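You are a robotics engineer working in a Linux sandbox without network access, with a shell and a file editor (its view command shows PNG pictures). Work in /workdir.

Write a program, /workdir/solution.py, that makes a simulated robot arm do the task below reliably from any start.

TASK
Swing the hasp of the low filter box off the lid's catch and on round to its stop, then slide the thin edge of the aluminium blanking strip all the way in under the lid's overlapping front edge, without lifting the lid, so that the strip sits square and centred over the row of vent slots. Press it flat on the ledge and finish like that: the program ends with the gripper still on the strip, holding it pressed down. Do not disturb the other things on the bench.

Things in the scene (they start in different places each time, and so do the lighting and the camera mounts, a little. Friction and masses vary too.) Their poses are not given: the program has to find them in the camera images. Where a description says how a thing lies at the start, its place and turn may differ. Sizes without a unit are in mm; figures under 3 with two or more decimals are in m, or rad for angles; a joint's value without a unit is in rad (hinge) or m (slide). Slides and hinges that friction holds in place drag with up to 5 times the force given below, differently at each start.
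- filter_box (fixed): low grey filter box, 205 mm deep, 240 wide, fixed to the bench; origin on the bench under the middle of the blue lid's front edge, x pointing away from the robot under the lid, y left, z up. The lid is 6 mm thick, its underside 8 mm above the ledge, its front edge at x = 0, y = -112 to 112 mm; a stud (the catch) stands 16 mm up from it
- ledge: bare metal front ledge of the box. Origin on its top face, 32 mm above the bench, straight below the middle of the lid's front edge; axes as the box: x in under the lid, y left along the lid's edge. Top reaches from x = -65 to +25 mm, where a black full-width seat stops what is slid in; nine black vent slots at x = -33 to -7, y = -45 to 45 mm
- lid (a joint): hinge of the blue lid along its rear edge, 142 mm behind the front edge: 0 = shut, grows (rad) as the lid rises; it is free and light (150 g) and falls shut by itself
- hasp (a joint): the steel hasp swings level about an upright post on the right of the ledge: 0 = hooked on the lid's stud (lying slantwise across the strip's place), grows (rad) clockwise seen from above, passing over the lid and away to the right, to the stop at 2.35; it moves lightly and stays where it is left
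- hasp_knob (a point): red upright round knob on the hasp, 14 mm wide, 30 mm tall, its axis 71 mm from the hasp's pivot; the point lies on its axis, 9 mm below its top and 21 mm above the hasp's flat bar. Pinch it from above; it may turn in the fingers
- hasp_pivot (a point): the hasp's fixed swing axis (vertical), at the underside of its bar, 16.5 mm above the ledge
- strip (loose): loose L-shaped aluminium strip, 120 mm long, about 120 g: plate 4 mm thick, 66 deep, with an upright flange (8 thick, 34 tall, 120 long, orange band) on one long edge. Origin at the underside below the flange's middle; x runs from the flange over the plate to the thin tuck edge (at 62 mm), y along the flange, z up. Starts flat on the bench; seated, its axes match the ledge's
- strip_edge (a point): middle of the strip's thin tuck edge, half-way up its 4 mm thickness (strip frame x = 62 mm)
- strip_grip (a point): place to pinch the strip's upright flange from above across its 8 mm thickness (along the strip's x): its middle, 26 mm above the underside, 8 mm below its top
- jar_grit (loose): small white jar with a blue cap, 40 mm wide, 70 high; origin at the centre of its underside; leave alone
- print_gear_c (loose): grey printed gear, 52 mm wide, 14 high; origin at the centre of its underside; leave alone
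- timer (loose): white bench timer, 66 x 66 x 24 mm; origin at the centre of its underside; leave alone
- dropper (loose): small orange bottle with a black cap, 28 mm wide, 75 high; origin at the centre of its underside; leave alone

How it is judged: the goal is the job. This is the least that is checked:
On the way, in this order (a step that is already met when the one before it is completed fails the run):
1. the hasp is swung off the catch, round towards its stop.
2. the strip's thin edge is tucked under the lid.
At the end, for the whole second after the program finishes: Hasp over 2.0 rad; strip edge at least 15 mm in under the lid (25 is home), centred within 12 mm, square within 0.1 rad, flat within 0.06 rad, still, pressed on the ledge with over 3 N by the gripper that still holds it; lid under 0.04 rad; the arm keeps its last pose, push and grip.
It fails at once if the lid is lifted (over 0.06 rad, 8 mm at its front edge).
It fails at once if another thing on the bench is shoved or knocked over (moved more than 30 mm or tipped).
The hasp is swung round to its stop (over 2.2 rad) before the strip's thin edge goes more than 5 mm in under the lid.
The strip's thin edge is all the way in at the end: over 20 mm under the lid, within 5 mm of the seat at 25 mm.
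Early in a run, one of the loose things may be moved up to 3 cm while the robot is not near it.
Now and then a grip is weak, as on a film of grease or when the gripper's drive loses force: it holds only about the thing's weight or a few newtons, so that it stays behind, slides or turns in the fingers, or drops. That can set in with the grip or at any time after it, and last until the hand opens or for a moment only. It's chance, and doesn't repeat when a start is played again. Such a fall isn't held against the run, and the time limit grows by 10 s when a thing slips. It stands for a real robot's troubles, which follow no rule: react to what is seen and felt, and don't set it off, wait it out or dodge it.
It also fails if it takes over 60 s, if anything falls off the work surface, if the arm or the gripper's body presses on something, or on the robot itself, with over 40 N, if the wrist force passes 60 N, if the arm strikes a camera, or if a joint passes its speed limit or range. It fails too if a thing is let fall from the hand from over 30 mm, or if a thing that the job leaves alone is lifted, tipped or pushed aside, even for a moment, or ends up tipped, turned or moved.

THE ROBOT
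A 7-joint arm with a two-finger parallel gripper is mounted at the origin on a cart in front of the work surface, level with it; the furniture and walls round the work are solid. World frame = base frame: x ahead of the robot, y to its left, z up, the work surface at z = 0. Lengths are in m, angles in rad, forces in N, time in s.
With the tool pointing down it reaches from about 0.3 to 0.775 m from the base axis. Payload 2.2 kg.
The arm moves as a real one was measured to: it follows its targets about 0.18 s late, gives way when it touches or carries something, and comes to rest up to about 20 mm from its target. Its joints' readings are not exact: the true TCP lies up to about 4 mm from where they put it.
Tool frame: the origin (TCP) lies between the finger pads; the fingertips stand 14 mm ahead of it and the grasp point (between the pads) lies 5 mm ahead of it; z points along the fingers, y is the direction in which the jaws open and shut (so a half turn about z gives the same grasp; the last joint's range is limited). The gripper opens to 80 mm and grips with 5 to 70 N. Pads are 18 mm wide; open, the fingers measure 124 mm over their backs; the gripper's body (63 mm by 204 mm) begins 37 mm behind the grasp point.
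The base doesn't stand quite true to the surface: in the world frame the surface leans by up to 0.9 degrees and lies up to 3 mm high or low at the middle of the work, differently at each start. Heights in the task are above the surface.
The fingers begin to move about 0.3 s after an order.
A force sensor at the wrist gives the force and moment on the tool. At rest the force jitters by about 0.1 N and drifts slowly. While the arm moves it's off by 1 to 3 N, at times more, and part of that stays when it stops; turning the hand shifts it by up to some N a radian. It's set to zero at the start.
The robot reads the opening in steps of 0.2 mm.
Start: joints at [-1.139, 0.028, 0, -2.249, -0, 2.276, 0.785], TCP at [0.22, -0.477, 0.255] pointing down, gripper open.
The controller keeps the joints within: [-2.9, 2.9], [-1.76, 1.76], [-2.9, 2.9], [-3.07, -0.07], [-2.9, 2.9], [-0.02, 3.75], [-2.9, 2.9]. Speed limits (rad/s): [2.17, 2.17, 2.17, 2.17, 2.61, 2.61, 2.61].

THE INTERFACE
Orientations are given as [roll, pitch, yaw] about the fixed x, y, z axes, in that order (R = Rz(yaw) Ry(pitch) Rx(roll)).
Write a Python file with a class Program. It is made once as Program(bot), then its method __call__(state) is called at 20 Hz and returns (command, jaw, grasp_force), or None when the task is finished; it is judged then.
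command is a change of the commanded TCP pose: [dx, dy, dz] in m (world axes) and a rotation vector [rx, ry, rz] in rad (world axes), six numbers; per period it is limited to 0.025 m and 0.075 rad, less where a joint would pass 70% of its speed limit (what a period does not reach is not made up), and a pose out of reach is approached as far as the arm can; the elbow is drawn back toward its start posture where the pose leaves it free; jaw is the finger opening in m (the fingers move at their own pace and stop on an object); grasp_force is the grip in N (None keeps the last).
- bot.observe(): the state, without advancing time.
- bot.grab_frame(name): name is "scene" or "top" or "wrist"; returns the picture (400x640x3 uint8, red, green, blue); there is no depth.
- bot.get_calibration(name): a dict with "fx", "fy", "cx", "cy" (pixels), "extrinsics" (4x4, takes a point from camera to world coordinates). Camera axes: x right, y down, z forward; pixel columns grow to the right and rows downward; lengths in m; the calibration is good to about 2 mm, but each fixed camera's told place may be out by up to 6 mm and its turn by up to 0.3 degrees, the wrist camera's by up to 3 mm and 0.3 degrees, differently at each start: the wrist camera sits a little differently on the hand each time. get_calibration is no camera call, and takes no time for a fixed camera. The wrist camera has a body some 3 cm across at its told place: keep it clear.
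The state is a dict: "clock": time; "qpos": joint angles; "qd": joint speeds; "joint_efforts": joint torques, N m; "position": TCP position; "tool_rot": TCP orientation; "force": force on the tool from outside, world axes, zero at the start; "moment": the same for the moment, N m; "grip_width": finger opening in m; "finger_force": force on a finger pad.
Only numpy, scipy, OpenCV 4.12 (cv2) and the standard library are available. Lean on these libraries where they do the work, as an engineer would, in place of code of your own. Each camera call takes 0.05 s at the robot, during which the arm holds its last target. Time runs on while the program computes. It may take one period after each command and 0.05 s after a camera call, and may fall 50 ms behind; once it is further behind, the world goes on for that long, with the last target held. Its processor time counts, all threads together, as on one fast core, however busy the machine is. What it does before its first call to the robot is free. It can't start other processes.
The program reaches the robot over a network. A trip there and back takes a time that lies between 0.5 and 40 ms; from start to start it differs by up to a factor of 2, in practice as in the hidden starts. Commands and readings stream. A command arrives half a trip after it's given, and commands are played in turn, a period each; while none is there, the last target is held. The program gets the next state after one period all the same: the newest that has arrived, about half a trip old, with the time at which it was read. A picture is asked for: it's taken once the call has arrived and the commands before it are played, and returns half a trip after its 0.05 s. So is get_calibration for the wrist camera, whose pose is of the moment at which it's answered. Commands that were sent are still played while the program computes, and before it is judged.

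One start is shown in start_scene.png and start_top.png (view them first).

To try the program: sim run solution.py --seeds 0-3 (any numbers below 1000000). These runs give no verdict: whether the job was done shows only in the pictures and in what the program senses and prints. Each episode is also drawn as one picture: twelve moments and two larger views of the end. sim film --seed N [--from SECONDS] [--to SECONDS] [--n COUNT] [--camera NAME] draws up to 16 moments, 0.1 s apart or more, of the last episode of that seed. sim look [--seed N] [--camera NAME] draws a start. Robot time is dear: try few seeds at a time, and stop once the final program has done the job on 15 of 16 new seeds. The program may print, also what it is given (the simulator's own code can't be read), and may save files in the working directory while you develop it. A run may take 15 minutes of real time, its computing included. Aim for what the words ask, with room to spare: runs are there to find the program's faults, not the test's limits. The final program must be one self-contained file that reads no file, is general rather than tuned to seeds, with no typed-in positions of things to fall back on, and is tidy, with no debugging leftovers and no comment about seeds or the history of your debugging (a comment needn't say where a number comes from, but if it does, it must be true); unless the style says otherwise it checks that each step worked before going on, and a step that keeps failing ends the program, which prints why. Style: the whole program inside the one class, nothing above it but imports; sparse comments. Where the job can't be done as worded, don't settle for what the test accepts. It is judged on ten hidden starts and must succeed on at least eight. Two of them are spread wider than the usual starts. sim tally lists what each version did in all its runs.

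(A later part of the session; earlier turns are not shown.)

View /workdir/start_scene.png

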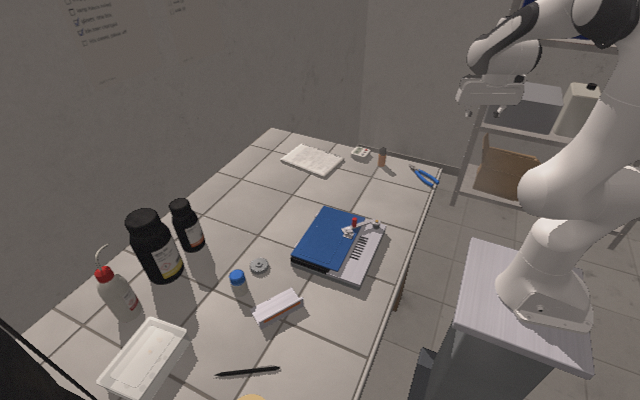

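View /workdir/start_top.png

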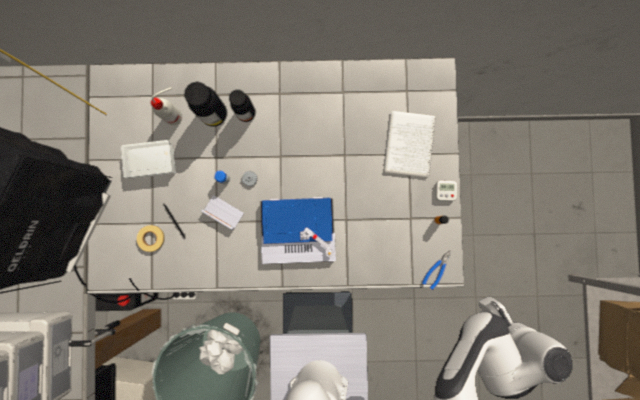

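```bash
cd /workdir; python3 - <<'E'
s=open('solution.py').read()
s=s.replace("0.78, 2.35, 0.071","0.645, 2.35, 0.071")
s=s.replace("""    EDGE, SEAT = 0.062, 0.025
""","""    EDGE, SEAT, LANDING = 0.062, 0.025, -0.072
""")
s=s.replace("""    CELL, CORNER""","""    LAG = np.array([0, 0, 0.06, 0.18, 0.24, 0.2, 0.13, 0.09, 0.06, 0.04])  # the arm's impulse response
    UP = np.array([0.0, 0.0, 1.0])
    CELL, CORNER""")
s=s.replace("""        self.strip_model, self.box_model = self.make_strip(), self.make_box()
""","""        self.rough_model, self.strip_model = self.make_strip(False), self.make_strip(True)
        self.box_model = self.make_box()
""")
s=s.replace("def make_strip(self):","def make_strip(self, close_up):")
s=s.replace("""        band = [(x, y, 26)""","""        if close_up:
            corners = [(-50, 21), (50, 21), (50, 31), (-50, 31), (-50, 21)]
            edges += [((x, *a), (x, *b)) for a, b in zip(corners, corners[1:]) for x in (-4.2, 4.2)]
        band = [(x, y, 26)""")
s=s.replace("""((-4, -60, 0), (62, 60, 4))], 6, gaps, band)""","""((-4, -60, 0), (62, 60, 4))],
                               4 if close_up else 6, gaps, band)""")
s=s.replace("        m = self.strip_model\n","        m = self.rough_model\n").replace("self.fit(v, self.strip_model, T, [0.005","self.fit(v, self.rough_model, T, [0.005")
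s=s.replace("(reach > 0.8)","(reach > 0.775)")
s=s.replace("""        self.say(f"box {T[:3, 3].round(4)} yaw {self.yaw_of(T):.3f} fit {quality:.2f}")
""","""        T, quality = self.refine(view, self.box_model, [T] * 2, [0.001] * 3 + [0.01, 0.01, 0.005], (2, 1))
        self.say(f"box at {T[:3, 3].round(3)}, turned {self.yaw_of(T):.2f}, fit {quality:.2f}")
""")
a=s.index("        distinct = []"); 
s=s[:a]+'''        distinct = []
        for _, T in sorted(found, key=lambda f: -f[0]):
            if all(np.linalg.norm(T[:2, 3] - U[:2, 3]) > 0.04 for U in distinct):
                distinct.append(T)
        return distinct[:3]

    def band_guesses(self, view, tilts):
        """Strip poses that would put the 100 mm orange band where the picture shows it."""
        eye, guesses = view["T"][:3, 3], []
        for c in self.blobs(cv2.dilate(view["maps"][0][..., 2], np.ones((2, 2))) > 0.5):
            centre, (w, h), angle = cv2.minAreaRect(c)
            if max(w, h) < max(80, 5 * min(w, h)):
                continue
            angle = np.radians(angle) + np.pi / 2 * (h > w)
            half = max(w, h) / 2 * np.array([np.cos(angle), np.sin(angle)])
            z = np.linspace(0.01, 0.1, 91)[:, None]
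            for roll in tilts:
                a = self.on_plane(view, [centre - half], z - 0.05 * np.sin(roll))
                b = self.on_plane(view, [centre + half], z + 0.05 * np.sin(roll))
                i = np.abs(np.linalg.norm(b - a, axis=1) - 0.1).argmin()
                heading = np.arctan2(*(b - a)[i, 1::-1])
                for end in (-1, 1):
                    for pitch in tilts:
                        T = self.frame(*(a[i] + b[i]) / 2)
                        T[:3, :3] = Rotation.from_euler(
                            "ZXY", [heading - end * np.pi / 2, end * roll, pitch]).as_matrix()
                        face = np.sign((eye - T[:3, 3]) @ T[:3, 0])
                        guesses.append(T @ self.frame(-0.004 * face, 0, -0.026))
        return guesses

    def strip_model_at(self, T):
        """The strip's model, with the lid as an occluder where the strip lies square on the ledge."""
        local = self.in_box(T)
        x, y, z = local[:3, 3]
        if abs(z) > 0.007 or abs(y) > 0.05 or x > -0.03 or abs(self.yaw_of(local)) > 0.2:
            return self.strip_model
        lid = self.box_model["solids"] - (x, y, z)
        return dict(self.strip_model, solids=np.r_[self.strip_model["solids"], lid])

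    def spot_strip(self, view, guess):
        centre, model = (0.02, 0, 0.015), self.strip_model_at(guess)
        flat = [guess] * 3 + self.band_guesses(view, [0])
        flat = [self.frame(*T[:3, 3], self.yaw_of(T)) @ self.frame(0, 0, 0) for T in flat]
        for T in flat:
            T[:3, :3] = self.lean @ T[:3, :3]
        T, quality = self.refine(view, model, flat, [0.006, 0.006, 0.003, 0, 0, 0.04], (5, 2.5, 1.3), centre)
        if quality < 0.62:
            tilted = self.band_guesses(view, np.linspace(-0.6, 0.6, 9))
            tilted.sort(key=lambda G: -self.scorer(view, model, G, 4)(G[None])[0])
            U, other = self.refine(view, model, tilted[:8] + [T], [0.003, 0.003, 0.004, 0.07, 0.07, 0.03],
                                   (5, 2.5, 1.3), centre)
            if other > quality + 0.06:
                T, quality = U, other
        self.say(f"strip at {T[:3, 3].round(3)}, turned {self.yaw_of(T):.2f}, "
                 f"tilted {self.tilt_of(T):.2f}, fit {quality:.2f}")
        return T, quality

    # ---- motion

    def step(self, servo=True, free=()):
        """One period: PI control against the arm's lag model, except along the free directions."""
        periods = round((self.state["clock"] - self.clock) / self.DT)
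        self.history.extendleft([self.history[0]] * (periods - 1) + [self.ref.copy()])
        self.clock = self.state["clock"]
        past = np.array(self.history)
        error = (self.LAG @ past - self.to_pose(self.hand())) * servo
        rate = (past[2] - past[7]) / (5 * self.DT)
        error[:3] -= rate[:3] * (rate[:3] @ error[:3]) / (rate[:3] @ rate[:3] + 0.08 ** 2)
        error[:3] /= 1 + (np.linalg.norm(rate[:3]) / 0.3) ** 2
        error[5] /= 1 + (rate[5] / 0.3) ** 2
        for direction in free:
            error[:3] -= direction * (direction @ error[:3])
        bound = np.repeat([0.045, 0.12], 3)
        self.bias = np.clip(self.bias + 0.16 * error, -bound, bound)
        target = self.to_frame(self.ref + self.bias + 0.5 * error)
        shift = target[:3, 3] - self.sent[:3, 3]
        turn = Rotation.from_matrix(target[:3, :3] @ self.sent[:3, :3].T).as_rotvec()
        shift *= min(1, 0.024 / (np.linalg.norm(shift) + 1e-12))
        turn *= min(1, 0.074 / (np.linalg.norm(turn) + 1e-12))
        self.sent[:3, 3] += shift
        self.sent[:3, :3] = Rotation.from_rotvec(turn).as_matrix() @ self.sent[:3, :3]
        yield np.r_[shift, turn], self.jaw, self.squeeze
        self.forces.append(np.array(self.state["force"]))
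        if self.holding and self.state["grip_width"] < 0.004:
            self.holding = False
            raise self.Retry("the strip has left the fingers")

    def wait(self, seconds, servo=True):
        for _ in range(round(seconds / self.DT)):
            yield from self.step(servo)

    def force(self):
        return np.mean(self.forces, axis=0) - self.zero

    def tare(self):
        self.zero = np.mean(self.forces, axis=0)

    def halt(self):
        """Takes the present pose as the goal and drops any push that has built up."""
        self.ref, self.bias = self.to_pose(self.hand()), np.zeros(6)
        self.history.extend([self.ref.copy()] * len(self.LAG))

    def follow(self, path, seconds, limit, servo=True):
        """Runs along path(0..1) with smooth ramps; stops and gives False on a sudden force."""
        n = max(4, int(np.ceil(seconds / self.DT)))
        t = (np.arange(n) + 0.5) / n
        rate = np.sin(np.pi / 2 * np.minimum(1, np.minimum(t, 1 - t) / min(0.5, 0.6 / seconds))) ** 2
        self.tare()
        for s in np.r_[np.cumsum(rate) / rate.sum(), 1, 1]:
            self.ref = path(s)
            yield from self.step(servo)
            if np.linalg.norm(self.force()) > limit:
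                self.halt()
                return False
            self.zero += 0.08 * self.force()
        return True

    def try_move(self, goal, speed=0.35, limit=14):
        start, change = self.ref.copy(), goal - self.ref
        cruise = max(np.linalg.norm(change[:3]) / speed, np.linalg.norm(change[3:]) / 1.3, 0.02)
        seconds = cruise + 0.6 if cruise > 0.6 else 2 * np.sqrt(0.6 * cruise)
        return (yield from self.follow(lambda s: start + s * change, seconds, limit))

    def move(self, goal, speed=0.35, limit=14):
        if not (yield from self.try_move(goal, speed, limit)):
            raise self.Retry("the hand met something on its way")

    def rise(self, z, speed=0.3):
        if self.ref[2] < z - 0.002:
            yield from self.move(np.r_[self.ref[:2], z, self.ref[3:]], speed, 25)

    def settle(self, tolerance, seconds=1.0):
        for _ in range(round(seconds / self.DT)):
            yield from self.step()
            error = self.ref - self.to_pose(self.hand())
            if max(np.linalg.norm(error[:3]), np.linalg.norm(error[3:]) / 8) < tolerance:
                break

    def come_to_rest(self):
        yield from self.wait(0.25)
        for _ in range(12):
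            yield from self.step(servo=False)
            if np.abs(self.state["qd"]).max() < 0.03:
                break

    def close(self, squeeze):
        self.jaw, self.squeeze = 0.0, squeeze
        widths = deque(maxlen=3)
        yield from self.wait(0.35)
        for _ in range(30):
            yield from self.step(servo=False)
            widths.append(self.state["grip_width"])
            if len(widths) == 3 and np.ptp(widths) < 0.0005 and widths[-1] < 0.025:
                break
        return self.state["grip_width"]

    def release(self, width):
        self.halt()
        self.holding, self.jaw, self.squeeze = False, width, 20.0
        for _ in range(24):
            yield from self.step(servo=False)
            if self.state["grip_width"] > width - 0.006:
                break

    def attempt(self, name, task, recover, tries):
        for n in range(tries):
            try:
                if n:
                    yield from recover()
                return (yield from task())
            except self.Retry as trouble:
                why = trouble
                self.say(f"{name}: {why}")
        raise self.Failed(f"{name} failed {tries} times, last because {why}")

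    # ---- the hasp

    def hasp_angle(self, knob):
        x, y = knob - self.PIVOT
        return self.wrap(self.HASP_SHUT - np.arctan2(y, x) - 1) + 1

    def over_knob(self, angle, z):
        """The hand on the hasp with the jaws along its path, so that a pad pushes the knob."""
        heading = self.HASP_SHUT - angle
        xy = self.PIVOT + self.HASP_ARM * np.array([np.cos(heading), np.sin(heading)])
        return self.to_pose(self.box @ self.down(*xy, z, heading))

    def survey_hasp(self):
        """Measures the box and the hasp's angle from above."""
        pose = self.over_knob(self.hasp, 0.14 + 0.017 * self.hasp)
        pose[:2] += 0.28 * self.hasp * (self.apply(self.box, (*self.PIVOT, 0))[:2] - pose[:2])
        for dz in (0, 0.04):
            yield from self.move(pose + [0, 0, dz, 0, 0, 0])
            yield from self.come_to_rest()
            view = self.look("wrist")
            box = self.find_box(view, self.box)
            if box is not None:
                self.box = box
                self.sightings.append((view["hand"], box))
                knob = self.find_knob(view)
                if knob is not None:
                    self.hasp = self.hasp_angle(knob)
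                    self.say(f"hasp at {self.hasp:.2f} rad")
                    return
        raise self.Retry("the box and the knob can't be made out in the wrist camera")

    def swing_hasp(self):
        start, height = self.hasp, self.KNOB_GRIP + 0.005
        yield from self.move(self.over_knob(start, height + 0.03))
        yield from self.settle(0.003)
        yield from self.move(self.over_knob(start, height), 0.08, 7)
        yield from self.settle(0.0015, 0.6)
        if not 0.010 < (yield from self.close(20)) < 0.018:
            raise self.Retry("the knob is not between the fingers")
        near = max(start, self.HASP_TRAVEL - 0.08)
        try:
            if not (yield from self.follow(lambda s: self.over_knob(start + s * (near - start), height),
                                           (near - start) / 1.15 + 0.6, 20, servo=False)):
                raise self.Retry("the hasp jammed")
            yield from self.wait(0.1, servo=False)
            self.tare()
            tangent = self.to_frame(self.over_knob(self.HASP_TRAVEL - 0.08, height))[:3, 1]
            for _ in range(40):
                self.ref[:3] += 0.0012 * tangent
                yield from self.step(servo=False)
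                if self.force() @ tangent < -6:
                    break
        finally:
            self.hasp = np.clip(self.hasp_angle(self.in_box(self.hand())[:2, 3]), 0, self.HASP_TRAVEL)

    def leave_hasp(self):
        yield from self.release(0.04)
        yield from self.rise(self.box[2, 3] + 0.085)

    def open_hasp(self):
        if not self.hasp_seen:
            yield from self.survey_hasp()
        self.hasp_seen = False
        if self.hasp < self.HASP_TRAVEL - 0.07:
            yield from self.swing_hasp()
            yield from self.leave_hasp()
            yield from self.survey_hasp()
        if self.hasp < self.HASP_TRAVEL - 0.07:
            self.hasp_seen = True
            raise self.Retry("the hasp is short of its stop")

    def calibrate_mount(self):
        """The box seen at two headings of the hand gives the wrist camera's sideways offset."""
        (hand0, box0), (hand1, box1) = self.sightings[0], self.sightings[-1]
        offset = np.linalg.lstsq((hand0 - hand1)[:2, :2], (box1 - box0)[:2, 3], rcond=None)[0].clip(-0.006, 0.006)
        self.mount = self.frame(*offset, 0) @ self.mount
        self.box = self.frame(*(box1[:2, 3] + hand1[:2, :2] @ offset), (box0[2, 3] + box1[2, 3]) / 2)
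        self.box[:3, :3] = Rotation.from_matrix([box0[:3, :3], box1[:3, :3]]).mean().as_matrix()
        self.lean = (self.box @ self.frame(0, 0, 0, -self.yaw_of(self.box)))[:3, :3]

    # ---- the strip

    def grasp_frame(self, side, y=0.0, z=0.026):
        return self.down(0, y, z + 0.005, side * np.pi / 2)

    def choose_side(self, strip):
        """Of the two grasps a half turn apart, the one within the last joint's range that turns least."""
        def cost(side):
            poses = [self.to_pose(T @ self.grasp_frame(side)) for T in (strip, self.box)]
            strain = sum(max(0, abs(p[5] - self.wrist_centre(p)) - 2.6) for p in poses)
            return abs(poses[0][5] - self.ref[5]) + abs(poses[1][5] - poses[0][5]) + 100 * strain
        return min((1, -1), key=cost)

    def inspect(self, guess, height):
        """Looks down on the plate's side of the flange; the strip's pose, or None."""
        for _ in range(2):
            level = self.frame(*guess[:3, 3], self.yaw_of(guess))
            side = self.choose_side(level)
            yield from self.move(self.to_pose(level @ self.down(0.04, 0, height, side * np.pi / 2)))
            yield from self.come_to_rest()
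            view = self.look("wrist")
            guess, quality = self.spot_strip(view, guess)
            ends = self.project(view, self.apply(guess, [(0, -0.055, 0.03), (0, 0.055, 0.03)]))
            if quality > 0.5 and np.all((ends > 0) & (ends < (640, 400))):
                return guess
            if quality < 0.3:
                break
        return guess if quality > 0.42 else None

    def find_strip(self):
        if self.last_seen is not None:
            strip = yield from self.inspect(self.last_seen, 0.17)
            if strip is not None:
                return strip
        if not self.candidates:
            yield from self.move(self.home)
            self.candidates = self.strip_candidates([self.look("top"), self.look("scene")])
        height = 0.14
        while self.candidates:
            strip = yield from self.inspect(self.top_to_world @ self.candidates.pop(0), height)
            if strip is not None:
                self.candidates = []
                return strip
            height = 0.22
        self.last_seen = None
        raise self.Retry("the strip can't be found")

    def plan_grasp(self, strip):
        """The pinch nearest the flange's middle that keeps the gripper's body clear of the jar."""
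        def clearance(y):
            gaps = [np.abs(self.apply(np.linalg.inv(strip), jar)[:2] - (0, y)) - (0.102, 0.032) for jar in self.jars]
            return min([np.linalg.norm(gap.clip(0)) - 0.02 for gap in gaps] + [0.014])
        y = max(np.linspace(-0.046, 0.046, 47), key=lambda y: clearance(y) - 0.05 * abs(y))
        if clearance(y) < 0:
            raise self.Failed("the jar leaves no room for the gripper over the strip")
        return self.grasp_frame(self.choose_side(strip), y, 0.026 if clearance(y) > 0.013 else 0.029)

    def pick(self, strip):
        yaw, roll, pitch = Rotation.from_matrix(strip[:3, :3]).as_euler("ZXY")
        aim = self.frame(*self.apply(strip, (0, 0, 0.026)))
        aim[:3, :3] = Rotation.from_euler("ZXY", [yaw, np.clip(roll, -0.45, 0.45), np.clip(pitch, -0.3, 0.3)]).as_matrix()
        aim = aim @ self.frame(0, 0, -0.026)
        grasp = self.plan_grasp(aim)
        self.jaw = 0.03
        yield from self.move(self.to_pose(aim @ self.frame(0, 0, 0.03) @ grasp))
        yield from self.settle(0.003)
        yield from self.move(self.to_pose(aim @ grasp), 0.08, 7)
        yield from self.settle(0.0015, 0.6)
        if not 0.006 < (yield from self.close(self.GRIP)) < 0.011:
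            raise self.Retry("the flange is not square between the fingers")
        # The pads set the strip's place across the flange and its turn; the rest stays as it lay.
        off = np.linalg.inv(aim @ grasp) @ self.hand()
        kept = self.frame(off[0, 3], 0, off[2, 3])
        kept[:3, :3] = Rotation.from_rotvec(Rotation.from_matrix(off[:3, :3]).as_rotvec() * (0, 1, 0)).as_matrix()
        self.grip = np.linalg.inv(grasp @ kept)
        self.holding = True

    def strip_in_box(self):
        return self.in_box(self.hand() @ self.grip)

    def holding_at(self, x, y, z):
        return self.to_pose(self.box @ self.frame(x, y, z) @ np.linalg.inv(self.grip))

    def check_grip(self):
        """Compares the strip in the wrist picture with where the fingers took it."""
        if self.state["finger_force"] < self.GRIP / 3:
            raise self.Retry("the grip has gone weak")
        view = self.look("wrist")
        expected = view["hand"] @ self.grip
        T, quality = self.refine(view, self.strip_model_at(expected), [expected] * 3,
                                 [0.001, 0.003, 0.003, 0.015, 0.005, 0.005], (6, 3, 1.5), (0, 0, 0.026))
        moved = np.linalg.inv(expected) @ T
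        self.say(f"grip {moved[:3, 3].round(4)} {Rotation.from_matrix(moved[:3, :3]).as_rotvec().round(3)} fit {quality:.2f}")
        if quality < 0.3 or self.tilt_of(moved) > 0.04 or np.abs(moved[1:3, 3]).max() > 0.007:
            raise self.Retry("the strip has slipped in the fingers")

    def carry(self, was_flat):
        start = self.strip_in_box()
        x, y, z = start[:3, 3]
        corners = self.apply(start, [(u, v, 0) for u in (0, self.EDGE) for v in (-0.06, 0.06)])
        under = corners[(np.abs(corners[:, 1]) < 0.118) & (np.abs(corners[:, 2]) < 0.007), 0]
        if was_flat and under.size and under.max() > -0.006:
            yield from self.move(self.ref - np.r_[(under.max() + 0.008) * self.box[:3, 0], 0, 0, 0], 0.06)
            yield from self.settle(0.002)
        via = self.holding_at(-0.045, 0.2, 0.032)
        route = np.linspace(self.ref[:2], via[:2], 20)
        if abs(y) < 0.12 or any(np.linalg.norm(route - jar[:2], axis=1).min() < 0.16 for jar in self.jars):
            via[2] += 0.028
        yield from self.rise(via[2], 0.15)
        if was_flat:
            self.check_grip()
        yield from self.move(via, 0.22)
        self.check_grip()
        yield from self.move(self.holding_at(self.LANDING + 0.002, 0, 0.032), 0.22)
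        yield from self.settle(0.004)
        yield from self.move(self.holding_at(self.LANDING, 0, 0.008), 0.08, 7)
        yield from self.settle(0.002)
        self.check_grip()

    def bear_down(self, force, free=()):
        """One period of holding the strip on the ledge with this force."""
        self.bias[2] += np.clip(0.00016 * (self.force()[2] - force), -0.0008, 0.0008)
        yield from self.step(free=(self.UP, *free))
        if self.strip_in_box()[2, 3] < self.floor - 0.004:
            raise self.Retry("the fingers are sliding down the flange")

    def seat(self):
        inward = self.box[:3, 0]
        yield from self.wait(0.1)
        self.tare()
        self.floor = min(self.strip_in_box()[2, 3], -0.003)
        for _ in range(60):
            yield from self.bear_down(5)
            if self.force()[2] > 3:
                break
        else:
            raise self.Retry("the ledge is not felt under the strip")
        self.floor = self.strip_in_box()[2, 3]
        for _ in range(100):
            depth = self.strip_in_box()[0, 3] + self.EDGE
            self.ref[:3] += inward * (0.0012 if depth < self.SEAT - 0.012 else 0.0006)
            yield from self.bear_down(4)
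            if self.force() @ inward < -3.5 - 0.8 * max(0, self.force()[2]):
                break
        else:
            raise self.Retry("the seat is not felt")
        steady = 0
        for _ in range(80):
            self.bias[:3] += inward * np.clip(0.00016 * (self.force() @ inward + 5), -0.0008, 0.0008)
            yield from self.bear_down(self.PRESS, [inward])
            steady = steady + 1 if abs(self.force()[2] - self.PRESS) < 2 else 0
            if steady == 12:
                return
        raise self.Retry("the strip can't be pressed down steadily")

    def check_seated(self):
        self.check_grip()
        yield from self.wait(0.3, servo=False)
        strip = self.strip_in_box()
        depth, side, turn = strip[0, 3] + self.EDGE, strip[1, 3], self.yaw_of(strip)
        self.say(f"edge {depth * 1e3:.1f} mm in, {side * 1e3:.1f} mm off centre, turned {turn:.3f}, "
                 f"tilted {self.tilt_of(strip):.3f}, pressed with {self.force()[2]:.1f} N")
        if depth < self.SEAT - 0.005 or abs(side) > 0.006 or abs(turn) > 0.05 or self.tilt_of(strip) > 0.04:
            raise self.Retry("the strip is not home")
        if self.force()[2] < 0.6 * self.PRESS or self.state["finger_force"] < self.GRIP / 3:
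            raise self.Retry("the grip doesn't keep up the press")

    def fit_strip(self):
        self.grip = None
        self.last_seen = strip = yield from self.find_strip()
        yield from self.pick(strip)
        local, flat = self.in_box(strip), self.tilt_of(strip) < 0.08
        x, y, z = local[:3, 3]
        if flat and abs(z) < 0.007 and abs(y) < 0.02 and -0.085 < x < -0.03 and abs(self.yaw_of(local)) < 0.15:
            x, _, z = self.strip_in_box()[:3, 3]
            yield from self.move(self.holding_at(min(x, -0.048), 0, z + 0.0015), 0.05)
            yield from self.settle(0.002)
        else:
            yield from self.carry(flat)
        yield from self.seat()
        yield from self.check_seated()

    def let_go(self):
        """Sets the strip down where it is, if it is still held, and lifts the open hand off it."""
        self.halt()
        if self.grip is not None:
            x, y, z = self.strip_in_box()[:3, 3]
            level = 0 if abs(y) < 0.13 and x > -0.085 else -self.LEDGE
            self.last_seen = self.box @ self.frame(x, y, level, self.yaw_of(self.strip_in_box()))
            if self.holding and z > level + 0.003:
                self.holding = False
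                yield from self.try_move(self.ref - [0, 0, z - level - 0.002, 0, 0, 0], 0.08, 5)
                yield from self.wait(0.15)
        yield from self.release(0.03)
        yield from self.rise(self.ref[2] + 0.04)

    def run(self):
        self.sent, self.clock = self.hand(), self.state["clock"]
        self.home = self.to_pose(self.sent)
        self.history, self.forces = deque(maxlen=len(self.LAG)), deque([np.zeros(3)], maxlen=3)
        self.halt()
        self.tare()
        self.mount = self.told_mount = np.linalg.inv(self.sent) @ self.bot.get_calibration("wrist")["extrinsics"]
        views = [self.look("top"), self.look("scene")]
        self.box = lid = self.find_lid(views[0])
        if lid is None:
            raise self.Failed("the box's lid is not in the top camera's picture")
        self.candidates = self.strip_candidates(views)

        self.hasp, self.hasp_seen, self.sightings = 0.0, False, []
        yield from self.attempt("opening the hasp", self.open_hasp, self.leave_hasp, 4)
        self.calibrate_mount()

        self.top_to_world = self.frame(*(self.box - lid)[:3, 3])
        jars = self.find_jars(self.look("top")) or self.find_jars(views[0])
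        self.jars, self.last_seen = [self.apply(self.top_to_world, jar) for jar in jars], None
        yield from self.attempt("fitting the strip", self.fit_strip, self.let_go, 5)
        self.say("done")
'''
s=s.replace("""        flat = [guess] * 3 + self.band_guesses(view, [0])
        flat = [self.frame(*T[:3, 3], self.yaw_of(T)) @ self.frame(0, 0, 0) for T in flat]
""","""        flat = [self.frame(*T[:3, 3], self.yaw_of(T)) for T in [guess] * 3 + self.band_guesses(view, [0])]
""")
open('solution.py','w').write(s)
E
./go.sh 0;python3 lg.py 0 3 35 4; python3 -c "
from lib import *
sheet(fits(0),3)"
```

```text
seed 0: ran (38.26 s, 0.92 s of it while the program computed)
  peaks (forces smoothed over 0.04 s; joint_speed as a share of its limit): {'wrist_N': 9.89, 'joint_speed': 0.38}
  printed:
      3.3 s  box at [ 0.541 -0.115  0.032], turned -0.22, fit 0.70
      3.3 s  hasp at -0.00 rad
     12.4 s  box at [ 0.541 -0.113  0.03 ], turned -0.23, fit 0.67
     12.4 s  hasp at 2.26 rad
     12.4 s  opening the hasp: the hasp is short of its stop
     20.9 s  box at [ 0.541 -0.113  0.03 ], turned -0.23, fit 0.67
     20.9 s  hasp at 2.25 rad
     20.9 s  opening the hasp: the hasp is short of its stop
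     28.9 s  box at [ 0.541 -0.113  0.03 ], turned -0.23, fit 0.69
     28.9 s  hasp at 2.25 rad
     28.9 s  opening the hasp: the hasp is short of its stop
     36.7 s  box at [ 0.541 -0.112  0.03 ], turned -0.23, fit 0.68
     36.7 s  hasp at 2.26 rad
     36.7 s  opening the hasp: the hasp is short of its stop
    Stopped at 36.7 s: opening the hasp failed 4 times, last because the hasp is short of its stop
seed 0 drawn, picture: /workdir/pics/film_43_0.png
1 run
 3.02 p   22.4  -52.7  139.7 |e    3.1   -3.0   -3.7     -7      3      5 |F   -1.1   -3.0    0.2 |M  -0.22   0.21   0.07 w 40.0 0
 3.23 p   22.5  -53.9  139.4 |e    3.2   -4.1   -4.0    -12      5      6 |F   -0.9   -3.2    0.1 |M  -0.22   0.21   0.06 w 40.0 0
 3.63 p   22.8  -53.9  139.2 |e    3.6   -3.1    3.8    -14      5     10 |F   -0.4   -0.4   -0.6 |M  -0.24   0.22   0.07 w 40.0 0
 3.83 p   22.6  -51.6  139.0 |e    4.0    3.7   35.5      1     -3     16 |F    0.3    0.1    0.7 |M  -0.20   0.16   0.08 w 40.0 0
 4.03 p   17.7  -54.5  122.8 |e   -0.4    3.8   40.5      3      3     21 |F   -0.8    0.4    1.1 |M  -0.20   0.22   0.07 w 40.0 0
 4.23 p   16.0  -58.1   91.1 |e   -2.2    0.4    9.9      9      4     15 |F    0.2   -0.6   -0.6 |M  -0.24   0.18   0.08 w 40.0 0
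 4.43 p   15.8  -58.9   79.1 |e   -2.4   -0.4   -1.4      7      5     14 |F   -0.2    0.3    0.0 |M  -0.23   0.22   0.08 w 40.0 0
 4.63 p   17.6  -58.0   79.9 |e   -0.6    0.7    6.2      0      2     11 |F    0.1    0.4    0.8 |M  -0.21   0.21   0.07 w 40.0 0
 4.83 p   18.0  -58.8   79.6 |e   -0.2    0.2   18.0     -4      1      6 |F   -0.0    0.2    0.7 |M  -0.20   0.21   0.08 w 40.0 0
 5.03 p   18.0  -59.6   70.9 |e   -0.3   -0.5   18.0     -3     -1      2 |F    0.4   -0.0    0.5 |M  -0.22   0.20   0.07 w 40.0 0
 5.23 p   16.5  -59.0   55.0 |e   -1.8    0.2    3.8      1      1     -0 |F    0.4   -0.1   -0.0 |M  -0.20   0.20   0.07 w 40.0 0
 5.43 p   15.9  -58.7   49.0 |e   -2.4    0.5   -2.3      1      2     -1 |F   -0.2    0.4   -0.1 |M  -0.20   0.25   0.08 w 40.0 0
 5.63 p   19.1  -59.1   51.3 |e    0.8    0.2    0.0     -1     -4     -4 |F   -0.3    0.4    0.3 |M  -0.21   0.20   0.07 w 40.0 0
 5.83 p   19.8  -59.1   51.7 |e    1.5    0.1    0.5     -2     -5     -6 |F    0.1    0.2    0.1 |M  -0.21   0.21   0.08 w 40.0 0
 6.03 p   19.8  -59.0   51.6 |e    1.5    0.2    0.4     -3     -4     -8 |F    0.1    0.3    0.1 |M  -0.20   0.20   0.07 w 30.0 0
 6.23 p   19.8  -58.2   51.5 |e    1.5    1.0    0.3     -2     -4     -9 |F   -1.3    0.7    0.8 |M  -0.08   0.53   0.08 w 13.6 20
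 6.43 p   19.8  -58.2   51.4 |e    1.1    1.5    0.2     -3     -4     -3 |F    0.1    0.0    1.0 |M  -0.11   0.49   0.10 w 13.6 20
 6.63 p   19.8  -58.4   51.5 |e   -2.2    6.2    0.1     -2     -4     77 |F    0.7    0.6    0.2 |M  -0.04   0.35   0.14 w 13.6 20
 6.83 p   21.3  -60.8   51.7 |e   -6.7   15.8   -0.1      1     -7    216 |F    2.9    0.8   -3.1 |M  -0.01  -0.22   0.27 w 13.6 20
 7.03 p   26.9  -71.3   51.8 |e   -5.2   21.0   -0.3     -1    -13    281 |F    2.0    1.1   -1.3 |M   0.13   0.03   0.16 w 13.6 20
 7.23 p   31.3  -86.1   52.0 |e   -1.1   22.3   -0.5     -3    -17    291 |F    1.1    3.4   -1.4 |M   0.26   0.10   0.11 w 13.6 20
 7.43 p   32.5 -102.2   52.2 |e    3.2   22.0   -0.7     -5    -15    292 |F    0.9    3.1   -0.5 |M   0.32   0.13   0.07 w 13.6 20
 7.63 p   30.0 -118.0   52.3 |e    7.5   20.8   -0.9     -5    -12    291 |F    0.0    3.1   -0.3 |M   0.45   0.35   0.06 w 13.6 20
 7.83 p   24.4 -132.4   52.2 |e   11.8   19.2   -1.2     -1     -1    293 |F   -3.5    4.9    4.6 |M   0.86   1.33   0.13 w 13.6 20
 8.03 p   16.4 -144.4   52.2 |e   16.3   17.4   -1.4      3      8    298 |F   -0.8    3.3    3.0 |M   0.93   1.15   0.19 w 13.6 20
 8.23 p    6.4 -154.4   52.1 |e   20.8   14.5   -1.6      6     14    300 |F    2.0    2.6    2.2 |M   0.93   0.68   0.17 w 13.6 20
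 8.43 p   -5.3 -162.2   51.9 |e   24.2   10.4   -1.7      9     18    291 |F    3.4    1.1    0.9 |M   0.95   0.36   0.19 w 13.6 20
 8.63 p  -18.4 -167.3   51.8 |e   21.0    5.8   -1.8      6     18    214 |F    4.8   -0.7   -0.5 |M   0.81   0.16   0.19 w 13.6 20
 8.83 p  -29.3 -169.3   51.7 |e   12.7    3.7   -1.9      4     17     95 |F    4.1   -0.5   -0.9 |M   0.66  -0.04   0.19 w 13.6 20
 9.03 p  -33.7 -169.6   51.6 |e    8.3    3.4   -1.9      2     15     32 |F    3.4   -2.3    0.1 |M   0.35  -0.02   0.21 w 13.6 20
 9.23 p  -34.7 -169.6   51.6 |e   10.9    3.2   -1.9      3     15     17 |F    0.1    0.4    0.0 |M   0.45  -0.00   0.22 w 13.6 20
 9.43 p  -36.0 -169.7   51.5 |e   14.4    2.9   -1.9      5     11      9 |F    1.8    0.7   -0.4 |M   0.45  -0.28   0.11 w 13.6 20
 9.63 p  -37.4 -169.6   51.5 |e   17.8    2.7   -1.9      3      6      3 |F    4.3    0.3   -1.2 |M   0.39  -0.65  -0.03 w 13.6 20
 9.83 p  -37.8 -169.5   51.5 |e   -0.0    0.0   -0.0     -1     -1     -0 |F    7.5   -0.2   -2.2 |M   0.36  -1.20  -0.03 w 13.6 20
10.03 p  -37.7 -169.3   51.4 |e    0.1    0.1   -0.1     -3     -2      6 |F    2.6   -1.5    2.2 |M   0.06  -0.18  -0.11 w 13.6 20
10.23 p  -38.1 -169.4   50.6 |e   -0.3    0.1   -0.9     -2      0     11 |F    1.7   -1.5   -2.3 |M  -0.05  -0.19   0.00 w 23.6 0
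10.43 p  -38.4 -169.5   49.9 |e   -0.7   -0.1   -2.6     -1      2     12 |F    0.0    0.1    0.0 |M  -0.04  -0.18   0.01 w 39.0 0
10.63 p  -38.7 -169.5   49.5 |e   -0.6   -0.3  -21.2     -0      3      5 |F    0.1   -0.0    0.1 |M  -0.04  -0.19  -0.00 w 40.0 0
10.83 p  -36.5 -170.1   57.0 |e    1.9   -1.2  -31.8     -7     -2      2 |F   -0.3   -0.1   -0.9 |M  -0.04  -0.18  -0.00 w 40.0 0
11.03 p  -34.8 -169.2   80.2 |e    3.5   -0.3   -9.8     -2     -6      1 |F    0.2   -0.1    0.8 |M  -0.03  -0.17   0.00 w 40.0 0
11.23 p  -35.2 -170.2   92.4 |e    3.3   -4.5   -4.6      1     -6     -4 |F   -0.4    0.4    0.1 |M  -0.05  -0.16   0.00 w 40.0 0
11.43 p  -37.1 -167.9   92.0 |e    2.0  -17.6  -39.1     -0      2    -22 |F   -0.0   -0.4   -1.7 |M  -0.10  -0.15   0.01 w 40.0 0
11.63 p  -35.6 -155.2  113.1 |e    4.1  -22.4  -57.2      5      8    -29 |F   -0.0   -0.3    0.3 |M  -0.07  -0.18   0.00 w 40.0 0
11.83 p  -34.8 -138.9  160.4 |e    5.2  -12.0  -22.9      6     -3    -14 |F   -0.4    0.1    0.9 |M  -0.02  -0.19   0.00 w 40.0 0
12.03 p  -40.4 -128.5  188.0 |e   -0.4   -1.7    4.6      2    -10     -3 |F   -0.6    0.2    0.6 |M  -0.03  -0.14  -0.00 w 40.0 0
12.23 p  -45.6 -125.4  185.0 |e   -5.7    1.5    1.6      3      0      0 |F   -0.8    0.8    0.0 |M  -0.04  -0.13  -0.00 w 40.0 0
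12.61 p  -46.5 -124.4  181.9 |e    0.1    0.5   -0.1      0      0      1 |F    0.3   -0.1    0.2 |M  -0.04  -0.20   0.00 w 40.0 0
12.81 p  -46.5 -124.3  181.7 |e   -0.7    6.1   12.0     -1      0      7 |F    0.3    0.3    0.1 |M  -0.03  -0.19  -0.00 w 40.0 0
13.01 p  -47.5 -128.2  175.8 |e   -3.9   19.6   45.3     -5      4     19 |F    0.6   -0.2    0.9 |M   0.01  -0.19  -0.00 w 40.0 0
13.21 p  -46.4 -143.4  145.5 |e   -5.1   21.9   54.3    -17      2     15 |F    1.0   -0.7    0.5 |M  -0.04  -0.23   0.01 w 40.0 0
13.41 p  -49.2 -160.8   98.1 |e   -8.6    9.9   19.2    -10      9      5 |F    0.0   -0.1   -1.6 |M  -0.07  -0.17   0.00 w 40.0 0
13.61 p  -46.5 -170.5   73.5 |e   -5.9    0.3   -5.3     -1     12     -1 |F   -0.0   -0.7   -1.3 |M  -0.10  -0.19   0.00 w 40.0 0
13.81 p  -37.0 -171.3   76.9 |e    3.6   -0.6   -1.9     -5     -2      1 |F    0.1   -0.6    0.6 |M  -0.07  -0.23   0.00 w 40.0 0
14.01 p  -34.7 -170.4   78.3 |e    5.9    0.3   -0.5     -5     -6      3 |F   -0.2    0.1    0.3 |M  -0.04  -0.19   0.00 w 40.0 0
14.21 p  -35.5 -172.7   78.2 |e    5.1   -1.9   -0.6     -4     -7     -2 |F    0.1   -0.2    0.3 |M  -0.07  -0.17  -0.01 w 40.0 0
14.41 p  -36.8 -172.4   77.3 |e    3.8   -1.7   -1.5     -1     -5     -3 |F    0.4   -0.5    0.2 |M  -0.08  -0.19  -0.01 w 40.0 0
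14.61 p  -38.1 -170.3   76.7 |e    2.5    0.5   -2.1      2     -3     -1 |F    0.0   -0.1   -0.1 |M  -0.06  -0.20  -0.01 w 40.0 0
14.81 p  -39.3 -170.3   78.3 |e    1.3    0.5    2.7      3     -3     -2 |F    0.2    0.3    0.1 |M  -0.07  -0.20  -0.00 w 40.0 0
15.01 p  -40.8 -170.7   78.1 |e   -0.2    0.2   12.8      4     -2     -4 |F    0.0   -0.2   -0.2 |M  -0.09  -0.21  -0.00 w 40.0 0
15.21 p  -44.8 -168.8   74.2 |e   -4.1    2.2   20.3     10      6     -3 |F   -0.3   -0.1    0.6 |M  -0.08  -0.18  -0.01 w 40.0 0
15.41 p  -44.9 -168.7   63.3 |e   -4.2    2.3   14.3      7      4     -2 |F    0.1   -0.2    0.5 |M  -0.07  -0.21   0.00 w 40.0 0
15.61 p  -45.5 -169.3   49.9 |e   -4.7    1.7    1.1      4      2     -2 |F    0.6    0.2   -0.4 |M  -0.06  -0.20   0.01 w 40.0 0
15.81 p  -44.5 -169.6   47.3 |e   -3.8    1.4   -1.5      3      2     -1 |F   -0.2    0.4   -0.1 |M  -0.05  -0.17  -0.00 w 40.0 0
16.01 p  -40.4 -170.8   50.2 |e    0.3    0.2    1.4     -2     -5      1 |F   -0.2    0.5    0.3 |M  -0.06  -0.20   0.01 w 40.0 0
16.21 p  -40.2 -171.2   50.2 |e    0.5   -0.2    1.4     -2     -5      1 |F   -0.1    0.2   -0.3 |M  -0.06  -0.18   0.01 w 40.0 0
16.41 p  -40.7 -171.1   49.1 |e   -0.0   -0.1    0.3     -1     -4      2 |F   -0.5    0.1    0.0 |M  -0.07  -0.16  -0.01 w 30.0 0
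16.61 p  -37.1 -171.1   48.9 |e    3.6   -0.1    0.1     -4     -9      5 |F   -2.6    2.2    6.6 |M   0.43   0.43   0.07 w 13.6 20
16.81 p  -37.0 -171.0   49.0 |e    3.7   -0.0    0.2     -4     -9      6 |F    0.2   -0.1   -0.9 |M   0.19   0.17   0.06 w 13.6 20
17.01 p  -37.0 -171.1   49.0 |e    4.1   -0.1    0.2     -4     -9     12 |F    0.4   -0.1   -0.5 |M   0.20   0.14   0.04 w 13.6 20
17.21 p  -37.1 -171.1   49.0 |e    4.4   -0.1    0.2     -4     -9     17 |F    0.4    0.1   -0.4 |M   0.23   0.14   0.07 w 13.6 20
17.41 p  -37.1 -171.1   49.0 |e    4.4   -0.1    0.2     -3    -10     17 |F    0.3    0.1   -0.3 |M   0.24   0.14   0.07 w 13.6 20
17.61 p  -37.1 -171.1   49.0 |e    6.8   -0.2    0.2     -3    -10     17 |F   -0.1    0.1    0.1 |M   0.23   0.15   0.07 w 13.6 20
17.81 p  -37.1 -171.1   49.0 |e   11.6   -0.5    0.1     -3    -10     16 |F    0.1    0.5    0.1 |M   0.32   0.12   0.07 w 13.6 20
18.01 p  -37.2 -171.1   48.9 |e   16.3   -0.8    0.1     -2    -10     16 |F    1.8    0.5    0.3 |M   0.32  -0.24   0.07 w 13.6 20
18.21 p  -37.7 -171.1   48.9 |e   20.6   -1.0    0.1     -1    -10     15 |F    5.7    0.0   -2.3 |M   0.22  -1.07  -0.00 w 13.6 20
18.41 p  -37.7 -171.0   48.9 |e    0.0    0.1    0.0     -1     -2     -0 |F    5.2   -0.7   -1.7 |M   0.08  -0.89  -0.00 w 13.6 20
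18.61 p  -37.6 -171.0   49.0 |e    0.1    0.1    0.1     -1     -2      1 |F    3.5   -1.9   -1.7 |M  -0.17  -0.52  -0.02 w 13.6 20
18.81 p  -37.9 -170.9   48.4 |e   -0.1    0.2   -0.5     -1     -1      2 |F    1.6   -1.2   -3.8 |M  -0.07  -0.17   0.00 w 28.6 0
19.01 p  -37.9 -170.9   48.4 |e   -0.1    0.2   -3.9     -1     -1      2 |F   -0.0   -0.1   -0.1 |M  -0.07  -0.17  -0.01 w 39.7 0
19.21 p  -37.9 -170.9   48.4 |e    0.3   -0.2  -26.0     -1     -1      2 |F   -0.1   -0.0   -0.3 |M  -0.07  -0.15   0.00 w 40.0 0
19.41 p  -36.8 -170.8   58.2 |e    1.5   -0.4  -29.1     -1     -2      2 |F    0.1   -0.1   -1.1 |M  -0.07  -0.17   0.00 w 40.0 0
19.61 p  -35.4 -170.6   81.2 |e    2.9   -0.2   -6.4      0     -5      3 |F   -0.1    0.5   -0.1 |M  -0.05  -0.18  -0.01 w 40.0 0
19.81 p  -35.4 -171.1   89.8 |e    3.1   -7.1  -10.4     -0     -6     -1 |F   -0.2   -0.3   -0.0 |M  -0.08  -0.17   0.00 w 40.0 0
20.01 p  -36.9 -168.2   91.6 |e    2.0  -23.1  -46.8      3     -2    -15 |F   -0.3   -0.4   -1.7 |M  -0.12  -0.16   0.01 w 40.0 0
20.21 p  -35.3 -153.2  120.6 |e    4.0  -24.8  -51.2      8      0    -17 |F   -0.9   -0.4   -0.1 |M  -0.11  -0.19  -0.01 w 40.0 0
20.41 p  -34.9 -132.9  165.9 |e    4.4   -7.8  -12.8      2     -6     -4 |F    0.0    1.2    1.2 |M  -0.02  -0.21   0.00 w 40.0 0
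20.61 p  -40.9 -124.6  183.8 |e   -1.5    0.4    5.1     -2     -7      1 |F   -0.0    0.8    0.7 |M  -0.01  -0.17  -0.01 w 40.0 0
20.81 p  -45.4 -123.7  179.1 |e   -6.1    1.3    0.4      2      3      1 |F   -1.0   -0.1   -0.0 |M  -0.07  -0.14   0.00 w 40.0 0
21.20 p  -45.8 -123.7  177.5 |e   -0.3    1.4    2.1      1      2      1 |F    0.1    0.2    0.1 |M  -0.07  -0.20   0.01 w 40.0 0
21.40 p  -45.9 -123.7  176.8 |e   -1.6   13.5   27.2      2      5     11 |F    0.2    0.6    0.5 |M  -0.04  -0.18   0.00 w 40.0 0
21.60 p  -45.2 -130.4  161.7 |e   -2.9   27.0   54.9     -0      4     17 |F    0.4    0.9    1.0 |M  -0.01  -0.20   0.01 w 40.0 0
21.80 p  -45.4 -150.1  120.3 |e   -4.3   19.5   39.3     -3      4      1 |F    0.7   -0.2   -0.2 |M  -0.08  -0.23  -0.01 w 40.0 0
22.00 p  -48.9 -166.0   81.1 |e   -7.9    4.9    2.9     -1     12     -2 |F   -0.5   -0.4   -1.2 |M  -0.10  -0.16  -0.00 w 40.0 0
22.20 p  -43.1 -171.3   73.8 |e   -2.0   -0.4   -4.4     -4      8      0 |F    0.3    0.1   -1.3 |M  -0.03  -0.20   0.01 w 40.0 0
22.40 p  -36.7 -173.2   78.7 |e    4.4   -2.3    2.2    -11     -4      0 |F    0.3    0.2    1.0 |M  -0.05  -0.22  -0.01 w 40.0 0
22.60 p  -36.6 -172.9   78.7 |e    4.4   -1.9   10.9     -9     -5      0 |F    0.0    0.0    0.6 |M  -0.07  -0.19   0.00 w 40.0 0
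22.80 p  -39.4 -171.2   74.4 |e    1.6   -0.2   18.7     -2      2      1 |F    0.1    0.3    0.5 |M  -0.05  -0.19   0.01 w 40.0 0
23.00 p  -42.2 -170.2   61.8 |e   -1.1    0.9   12.9      4      9      1 |F   -0.5   -0.6    0.5 |M  -0.08  -0.20   0.00 w 40.0 0
23.20 p  -42.0 -170.7   49.3 |e   -1.0    0.4    1.1      1      4      1 |F   -0.7    0.1   -0.3 |M  -0.05  -0.18   0.00 w 40.0 0
23.40 p  -42.2 -170.9   46.3 |e   -1.2    0.2   -1.9      1      3      0 |F    0.2    0.0    0.1 |M  -0.06  -0.21  -0.01 w 40.0 0
23.60 p  -41.9 -170.7   46.4 |e   -0.8    0.3   -1.8      1      2      0 |F    0.3    0.0    0.1 |M  -0.06  -0.19   0.00 w 40.0 0
23.80 p  -41.7 -170.7   46.4 |e   -0.7    0.3   -1.8      1      1      0 |F    0.3   -0.2    0.1 |M  -0.06  -0.20  -0.01 w 40.0 0
24.00 p  -41.6 -171.0   46.5 |e   -0.6    0.1   -1.7      1      1     -0 |F    0.0   -0.3   -0.0 |M  -0.08  -0.19   0.00 w 40.0 0
24.20 p  -41.0 -171.1   47.0 |e    0.1   -0.0   -1.2      0     -1      0 |F    0.4   -0.2    0.0 |M  -0.07  -0.19   0.00 w 40.0 0
24.40 p  -40.6 -171.1   47.2 |e    0.4   -0.0   -1.0     -0     -1      0 |F    0.5   -0.3   -0.0 |M  -0.07  -0.19  -0.00 w 25.2 0
24.60 p  -37.5 -171.0   48.0 |e    3.6    0.1   -0.2     -4    -10      1 |F    1.8    0.7   -1.0 |M   0.05  -0.46   0.01 w 13.6 20
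24.80 p  -37.5 -171.0   48.0 |e    3.7    0.1   -0.2     -4    -10      4 |F   -0.5   -0.1    0.0 |M  -0.02  -0.45   0.00 w 13.6 20
25.00 p  -37.5 -171.0   48.0 |e    4.3    0.1   -0.2     -4    -10     12 |F   -0.4   -0.2   -0.1 |M  -0.02  -0.43   0.01 w 13.6 20
25.20 p  -37.5 -171.0   48.0 |e    4.6    0.1   -0.2     -4    -10     16 |F   -0.3   -0.0   -0.0 |M   0.01  -0.43   0.01 w 13.6 20
25.40 p  -37.5 -171.0   48.0 |e    4.6    0.1   -0.2     -3    -11     15 |F   -0.2   -0.0   -0.1 |M   0.02  -0.42   0.03 w 13.6 20
25.60 p  -37.5 -171.0   48.0 |e    8.2   -0.1   -0.2     -3    -11     15 |F    0.0   -0.0   -0.0 |M   0.03  -0.44   0.03 w 13.6 20
25.80 p  -37.5 -171.0   48.0 |e   13.0   -0.4   -0.2     -3    -11     14 |F    0.3    0.5   -0.1 |M   0.13  -0.50   0.02 w 13.6 20
26.00 p  -37.6 -171.0   47.9 |e   17.7   -0.7   -0.3     -2    -11     14 |F    2.4    0.5    0.6 |M   0.11  -0.91   0.03 w 13.6 20
26.20 p  -37.7 -171.0   47.9 |e   22.3   -0.9   -0.3     -3    -14     13 |F    4.7   -0.0   -0.3 |M   0.07  -1.33   0.03 w 13.6 20
26.40 p  -37.9 -170.9   47.9 |e   -0.0    0.0   -0.0     -1     -2     -0 |F    7.6   -0.4   -1.1 |M   0.01  -1.78   0.01 w 13.6 20
26.60 p  -37.7 -170.8   47.9 |e    0.2    0.1    0.0     -2     -4     -0 |F    3.1   -2.0   -0.0 |M  -0.28  -0.83   0.02 w 13.6 20
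26.80 p  -37.9 -170.7   47.5 |e   -0.1    0.2   -0.4     -1     -3      0 |F   -1.5   -1.1    1.4 |M  -0.09  -0.15   0.01 w 23.6 0
27.00 p  -38.0 -170.7   47.4 |e   -0.1    0.2   -1.5     -1     -3      0 |F    0.0    0.2    0.1 |M  -0.06  -0.15  -0.01 w 39.0 0
27.20 p  -38.0 -170.7   47.4 |e    0.2   -0.1  -20.2     -1     -3      0 |F    0.0   -0.1    0.0 |M  -0.07  -0.15  -0.01 w 40.0 0
27.40 p  -37.7 -170.6   52.7 |e    0.7   -0.4  -33.5     -0     -1      0 |F    0.2    0.4   -0.6 |M  -0.05  -0.15   0.00 w 40.0 0
27.60 p  -36.3 -170.6   75.8 |e    2.2   -0.3  -11.5      0     -2      1 |F   -0.1    0.4    1.0 |M  -0.06  -0.15   0.00 w 40.0 0
27.80 p  -35.3 -170.6   89.1 |e    3.3   -3.8   -5.0     -1     -7     -3 |F    0.1   -0.1    0.2 |M  -0.07  -0.16  -0.01 w 40.0 0
28.00 p  -36.8 -169.6   89.6 |e    2.2  -19.2  -37.6      1     -7    -19 |F   -0.1   -0.6   -1.0 |M  -0.13  -0.14  -0.01 w 40.0 0
28.20 p  -36.7 -158.3  109.6 |e    2.9  -26.8  -55.7      5     -3    -18 |F   -0.7   -0.4   -1.5 |M  -0.12  -0.17  -0.01 w 40.0 0
28.40 p  -35.1 -136.8  154.7 |e    4.6  -11.5  -23.1      3     -6     -3 |F   -0.1    0.4    1.8 |M  -0.01  -0.20   0.01 w 40.0 0
28.60 p  -39.1 -125.7  182.0 |e    0.7   -0.4    4.1     -2     -9      2 |F    0.3    0.7    0.4 |M  -0.01  -0.17   0.01 w 40.0 0
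28.80 p  -44.5 -124.4  179.6 |e   -4.7    0.8    1.6      1      1      2 |F   -0.2    0.2    0.0 |M  -0.04  -0.15   0.00 w 40.0 0
29.21 p  -45.8 -124.2  176.9 |e   -0.2    0.4    0.2      1      1      0 |F   -0.1   -0.1    0.0 |M  -0.09  -0.17  -0.00 w 40.0 0
29.41 p  -45.9 -124.2  176.7 |e   -0.9    9.0   18.3      4      6      7 |F    0.0   -0.1    0.6 |M  -0.07  -0.20  -0.01 w 40.0 0
29.61 p  -45.5 -127.8  167.5 |e   -2.2   24.4   49.9      8     12     16 |F   -0.5    1.4    0.1 |M  -0.01  -0.19  -0.01 w 40.0 0
29.81 p  -44.8 -144.5  132.0 |e   -2.7   22.7   46.3      4      7      2 |F   -0.2    0.8   -0.0 |M  -0.04  -0.17   0.00 w 40.0 0
30.01 p  -47.9 -162.5   89.2 |e   -6.0    7.7    9.9      3     11     -4 |F    0.3   -0.7   -1.8 |M  -0.11  -0.16   0.01 w 40.0 0
30.21 p  -46.7 -169.1   73.7 |e   -4.8    1.1   -5.7      1     10     -2 |F   -0.1   -0.7   -0.5 |M  -0.07  -0.13   0.00 w 40.0 0
30.41 p  -38.7 -171.5   79.4 |e    3.2   -1.3    0.2     -7     -4     -1 |F    0.6   -0.1    0.6 |M  -0.03  -0.21   0.01 w 40.0 0
30.61 p  -37.7 -171.8   80.2 |e    4.1   -1.5    5.9     -8     -6      0 |F   -0.3   -0.2    0.1 |M  -0.04  -0.12   0.01 w 40.0 0
30.81 p  -38.7 -171.5   79.0 |e    2.9   -1.0   16.2     -7     -4      1 |F   -0.2    0.1    0.8 |M  -0.04  -0.18  -0.00 w 40.0 0
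31.01 p  -42.7 -170.4   69.7 |e   -1.4    0.2   17.2      1     10      2 |F   -0.3    0.2    0.1 |M  -0.05  -0.14  -0.00 w 40.0 0
31.21 p  -43.3 -170.5   55.8 |e   -2.1    0.2    6.5      0      9      2 |F    0.1    0.1   -0.0 |M  -0.05  -0.17   0.01 w 40.0 0
31.41 p  -43.2 -170.4   47.8 |e   -1.9    0.3   -1.6     -1      5      2 |F   -0.1   -0.0   -0.1 |M  -0.04  -0.16  -0.00 w 40.0 0
31.61 p  -42.9 -170.4   47.6 |e   -1.7    0.3   -1.8      0      3      1 |F   -0.1   -0.0    0.3 |M  -0.05  -0.16   0.01 w 40.0 0
31.81 p  -42.3 -170.5   48.0 |e   -1.1    0.2   -1.4     -0      2      0 |F   -0.2   -0.0    0.4 |M  -0.05  -0.16  -0.00 w 40.0 0
32.01 p  -41.4 -170.6   48.6 |e   -0.2    0.0   -0.7     -1     -0      0 |F   -0.1    0.0    0.3 |M  -0.04  -0.17  -0.00 w 40.0 0
32.21 p  -41.2 -170.7   48.8 |e    0.1   -0.0   -0.6     -1     -1      0 |F    0.1   -0.1    0.2 |M  -0.04  -0.16   0.00 w 38.4 0
32.41 p  -41.0 -170.8   48.9 |e    0.2   -0.1   -0.5     -1     -1      0 |F    9.2    0.8   -4.1 |M   0.17  -2.27   0.01 w 20.2 6
32.61 p  -37.4 -170.6   49.4 |e    3.8    0.0    0.0     -4    -10      1 |F   -0.7   -0.6   -0.8 |M   0.09   0.27   0.01 w 13.6 20
32.81 p  -37.4 -170.6   49.4 |e    4.3    0.0    0.0     -4    -10      7 |F   -0.5   -0.2   -0.6 |M   0.14   0.24   0.01 w 13.6 20
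33.01 p  -37.4 -170.7   49.4 |e    5.2   -0.0    0.0     -4    -10     19 |F   -0.5   -0.3   -0.4 |M   0.13   0.25   0.01 w 13.6 20
33.21 p  -37.4 -170.7   49.4 |e    5.4   -0.1    0.1     -3    -11     20 |F   -0.2    0.1   -0.3 |M   0.14   0.27   0.05 w 13.6 20
33.41 p  -37.4 -170.7   49.4 |e    5.4   -0.1    0.1     -2    -11     19 |F   -0.1    0.1   -0.3 |M   0.12   0.26   0.07 w 13.6 20
33.61 p  -37.4 -170.7   49.4 |e   10.2   -0.3    0.1     -2    -11     19 |F    0.4    0.1    0.1 |M   0.16   0.19   0.06 w 13.6 20
33.81 p  -37.6 -170.7   49.3 |e   14.9   -0.6    0.2     -2    -11     18 |F    2.3    0.2    0.7 |M   0.17  -0.23   0.07 w 13.6 20
34.01 p  -37.7 -170.7   49.3 |e   19.5   -0.9    0.2     -1    -11     17 |F    5.0   -0.1    0.1 |M   0.12  -0.78   0.07 w 13.6 20
34.21 p  -37.9 -170.6   49.2 |e   -0.0    0.0   -0.0     -1     -1     -0 |F    7.3   -0.2   -0.7 |M   0.10  -1.25   0.06 w 13.6 20
34.41 p  -37.7 -170.5   49.3 |e    0.1    0.1    0.0     -2     -3     -0 |F    4.3   -1.6   -0.2 |M  -0.22  -0.54   0.05 w 13.6 20
34.61 p  -37.9 -170.5   49.0 |e   -0.1    0.2   -0.3     -1     -3     -0 |F    0.8   -1.0   -0.5 |M  -0.06  -0.13   0.00 w 23.6 0
34.81 p  -37.9 -170.5   48.9 |e   -0.1    0.2   -1.4     -1     -3     -0 |F    0.0    0.0   -0.0 |M  -0.05  -0.13   0.00 w 39.3 0
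```

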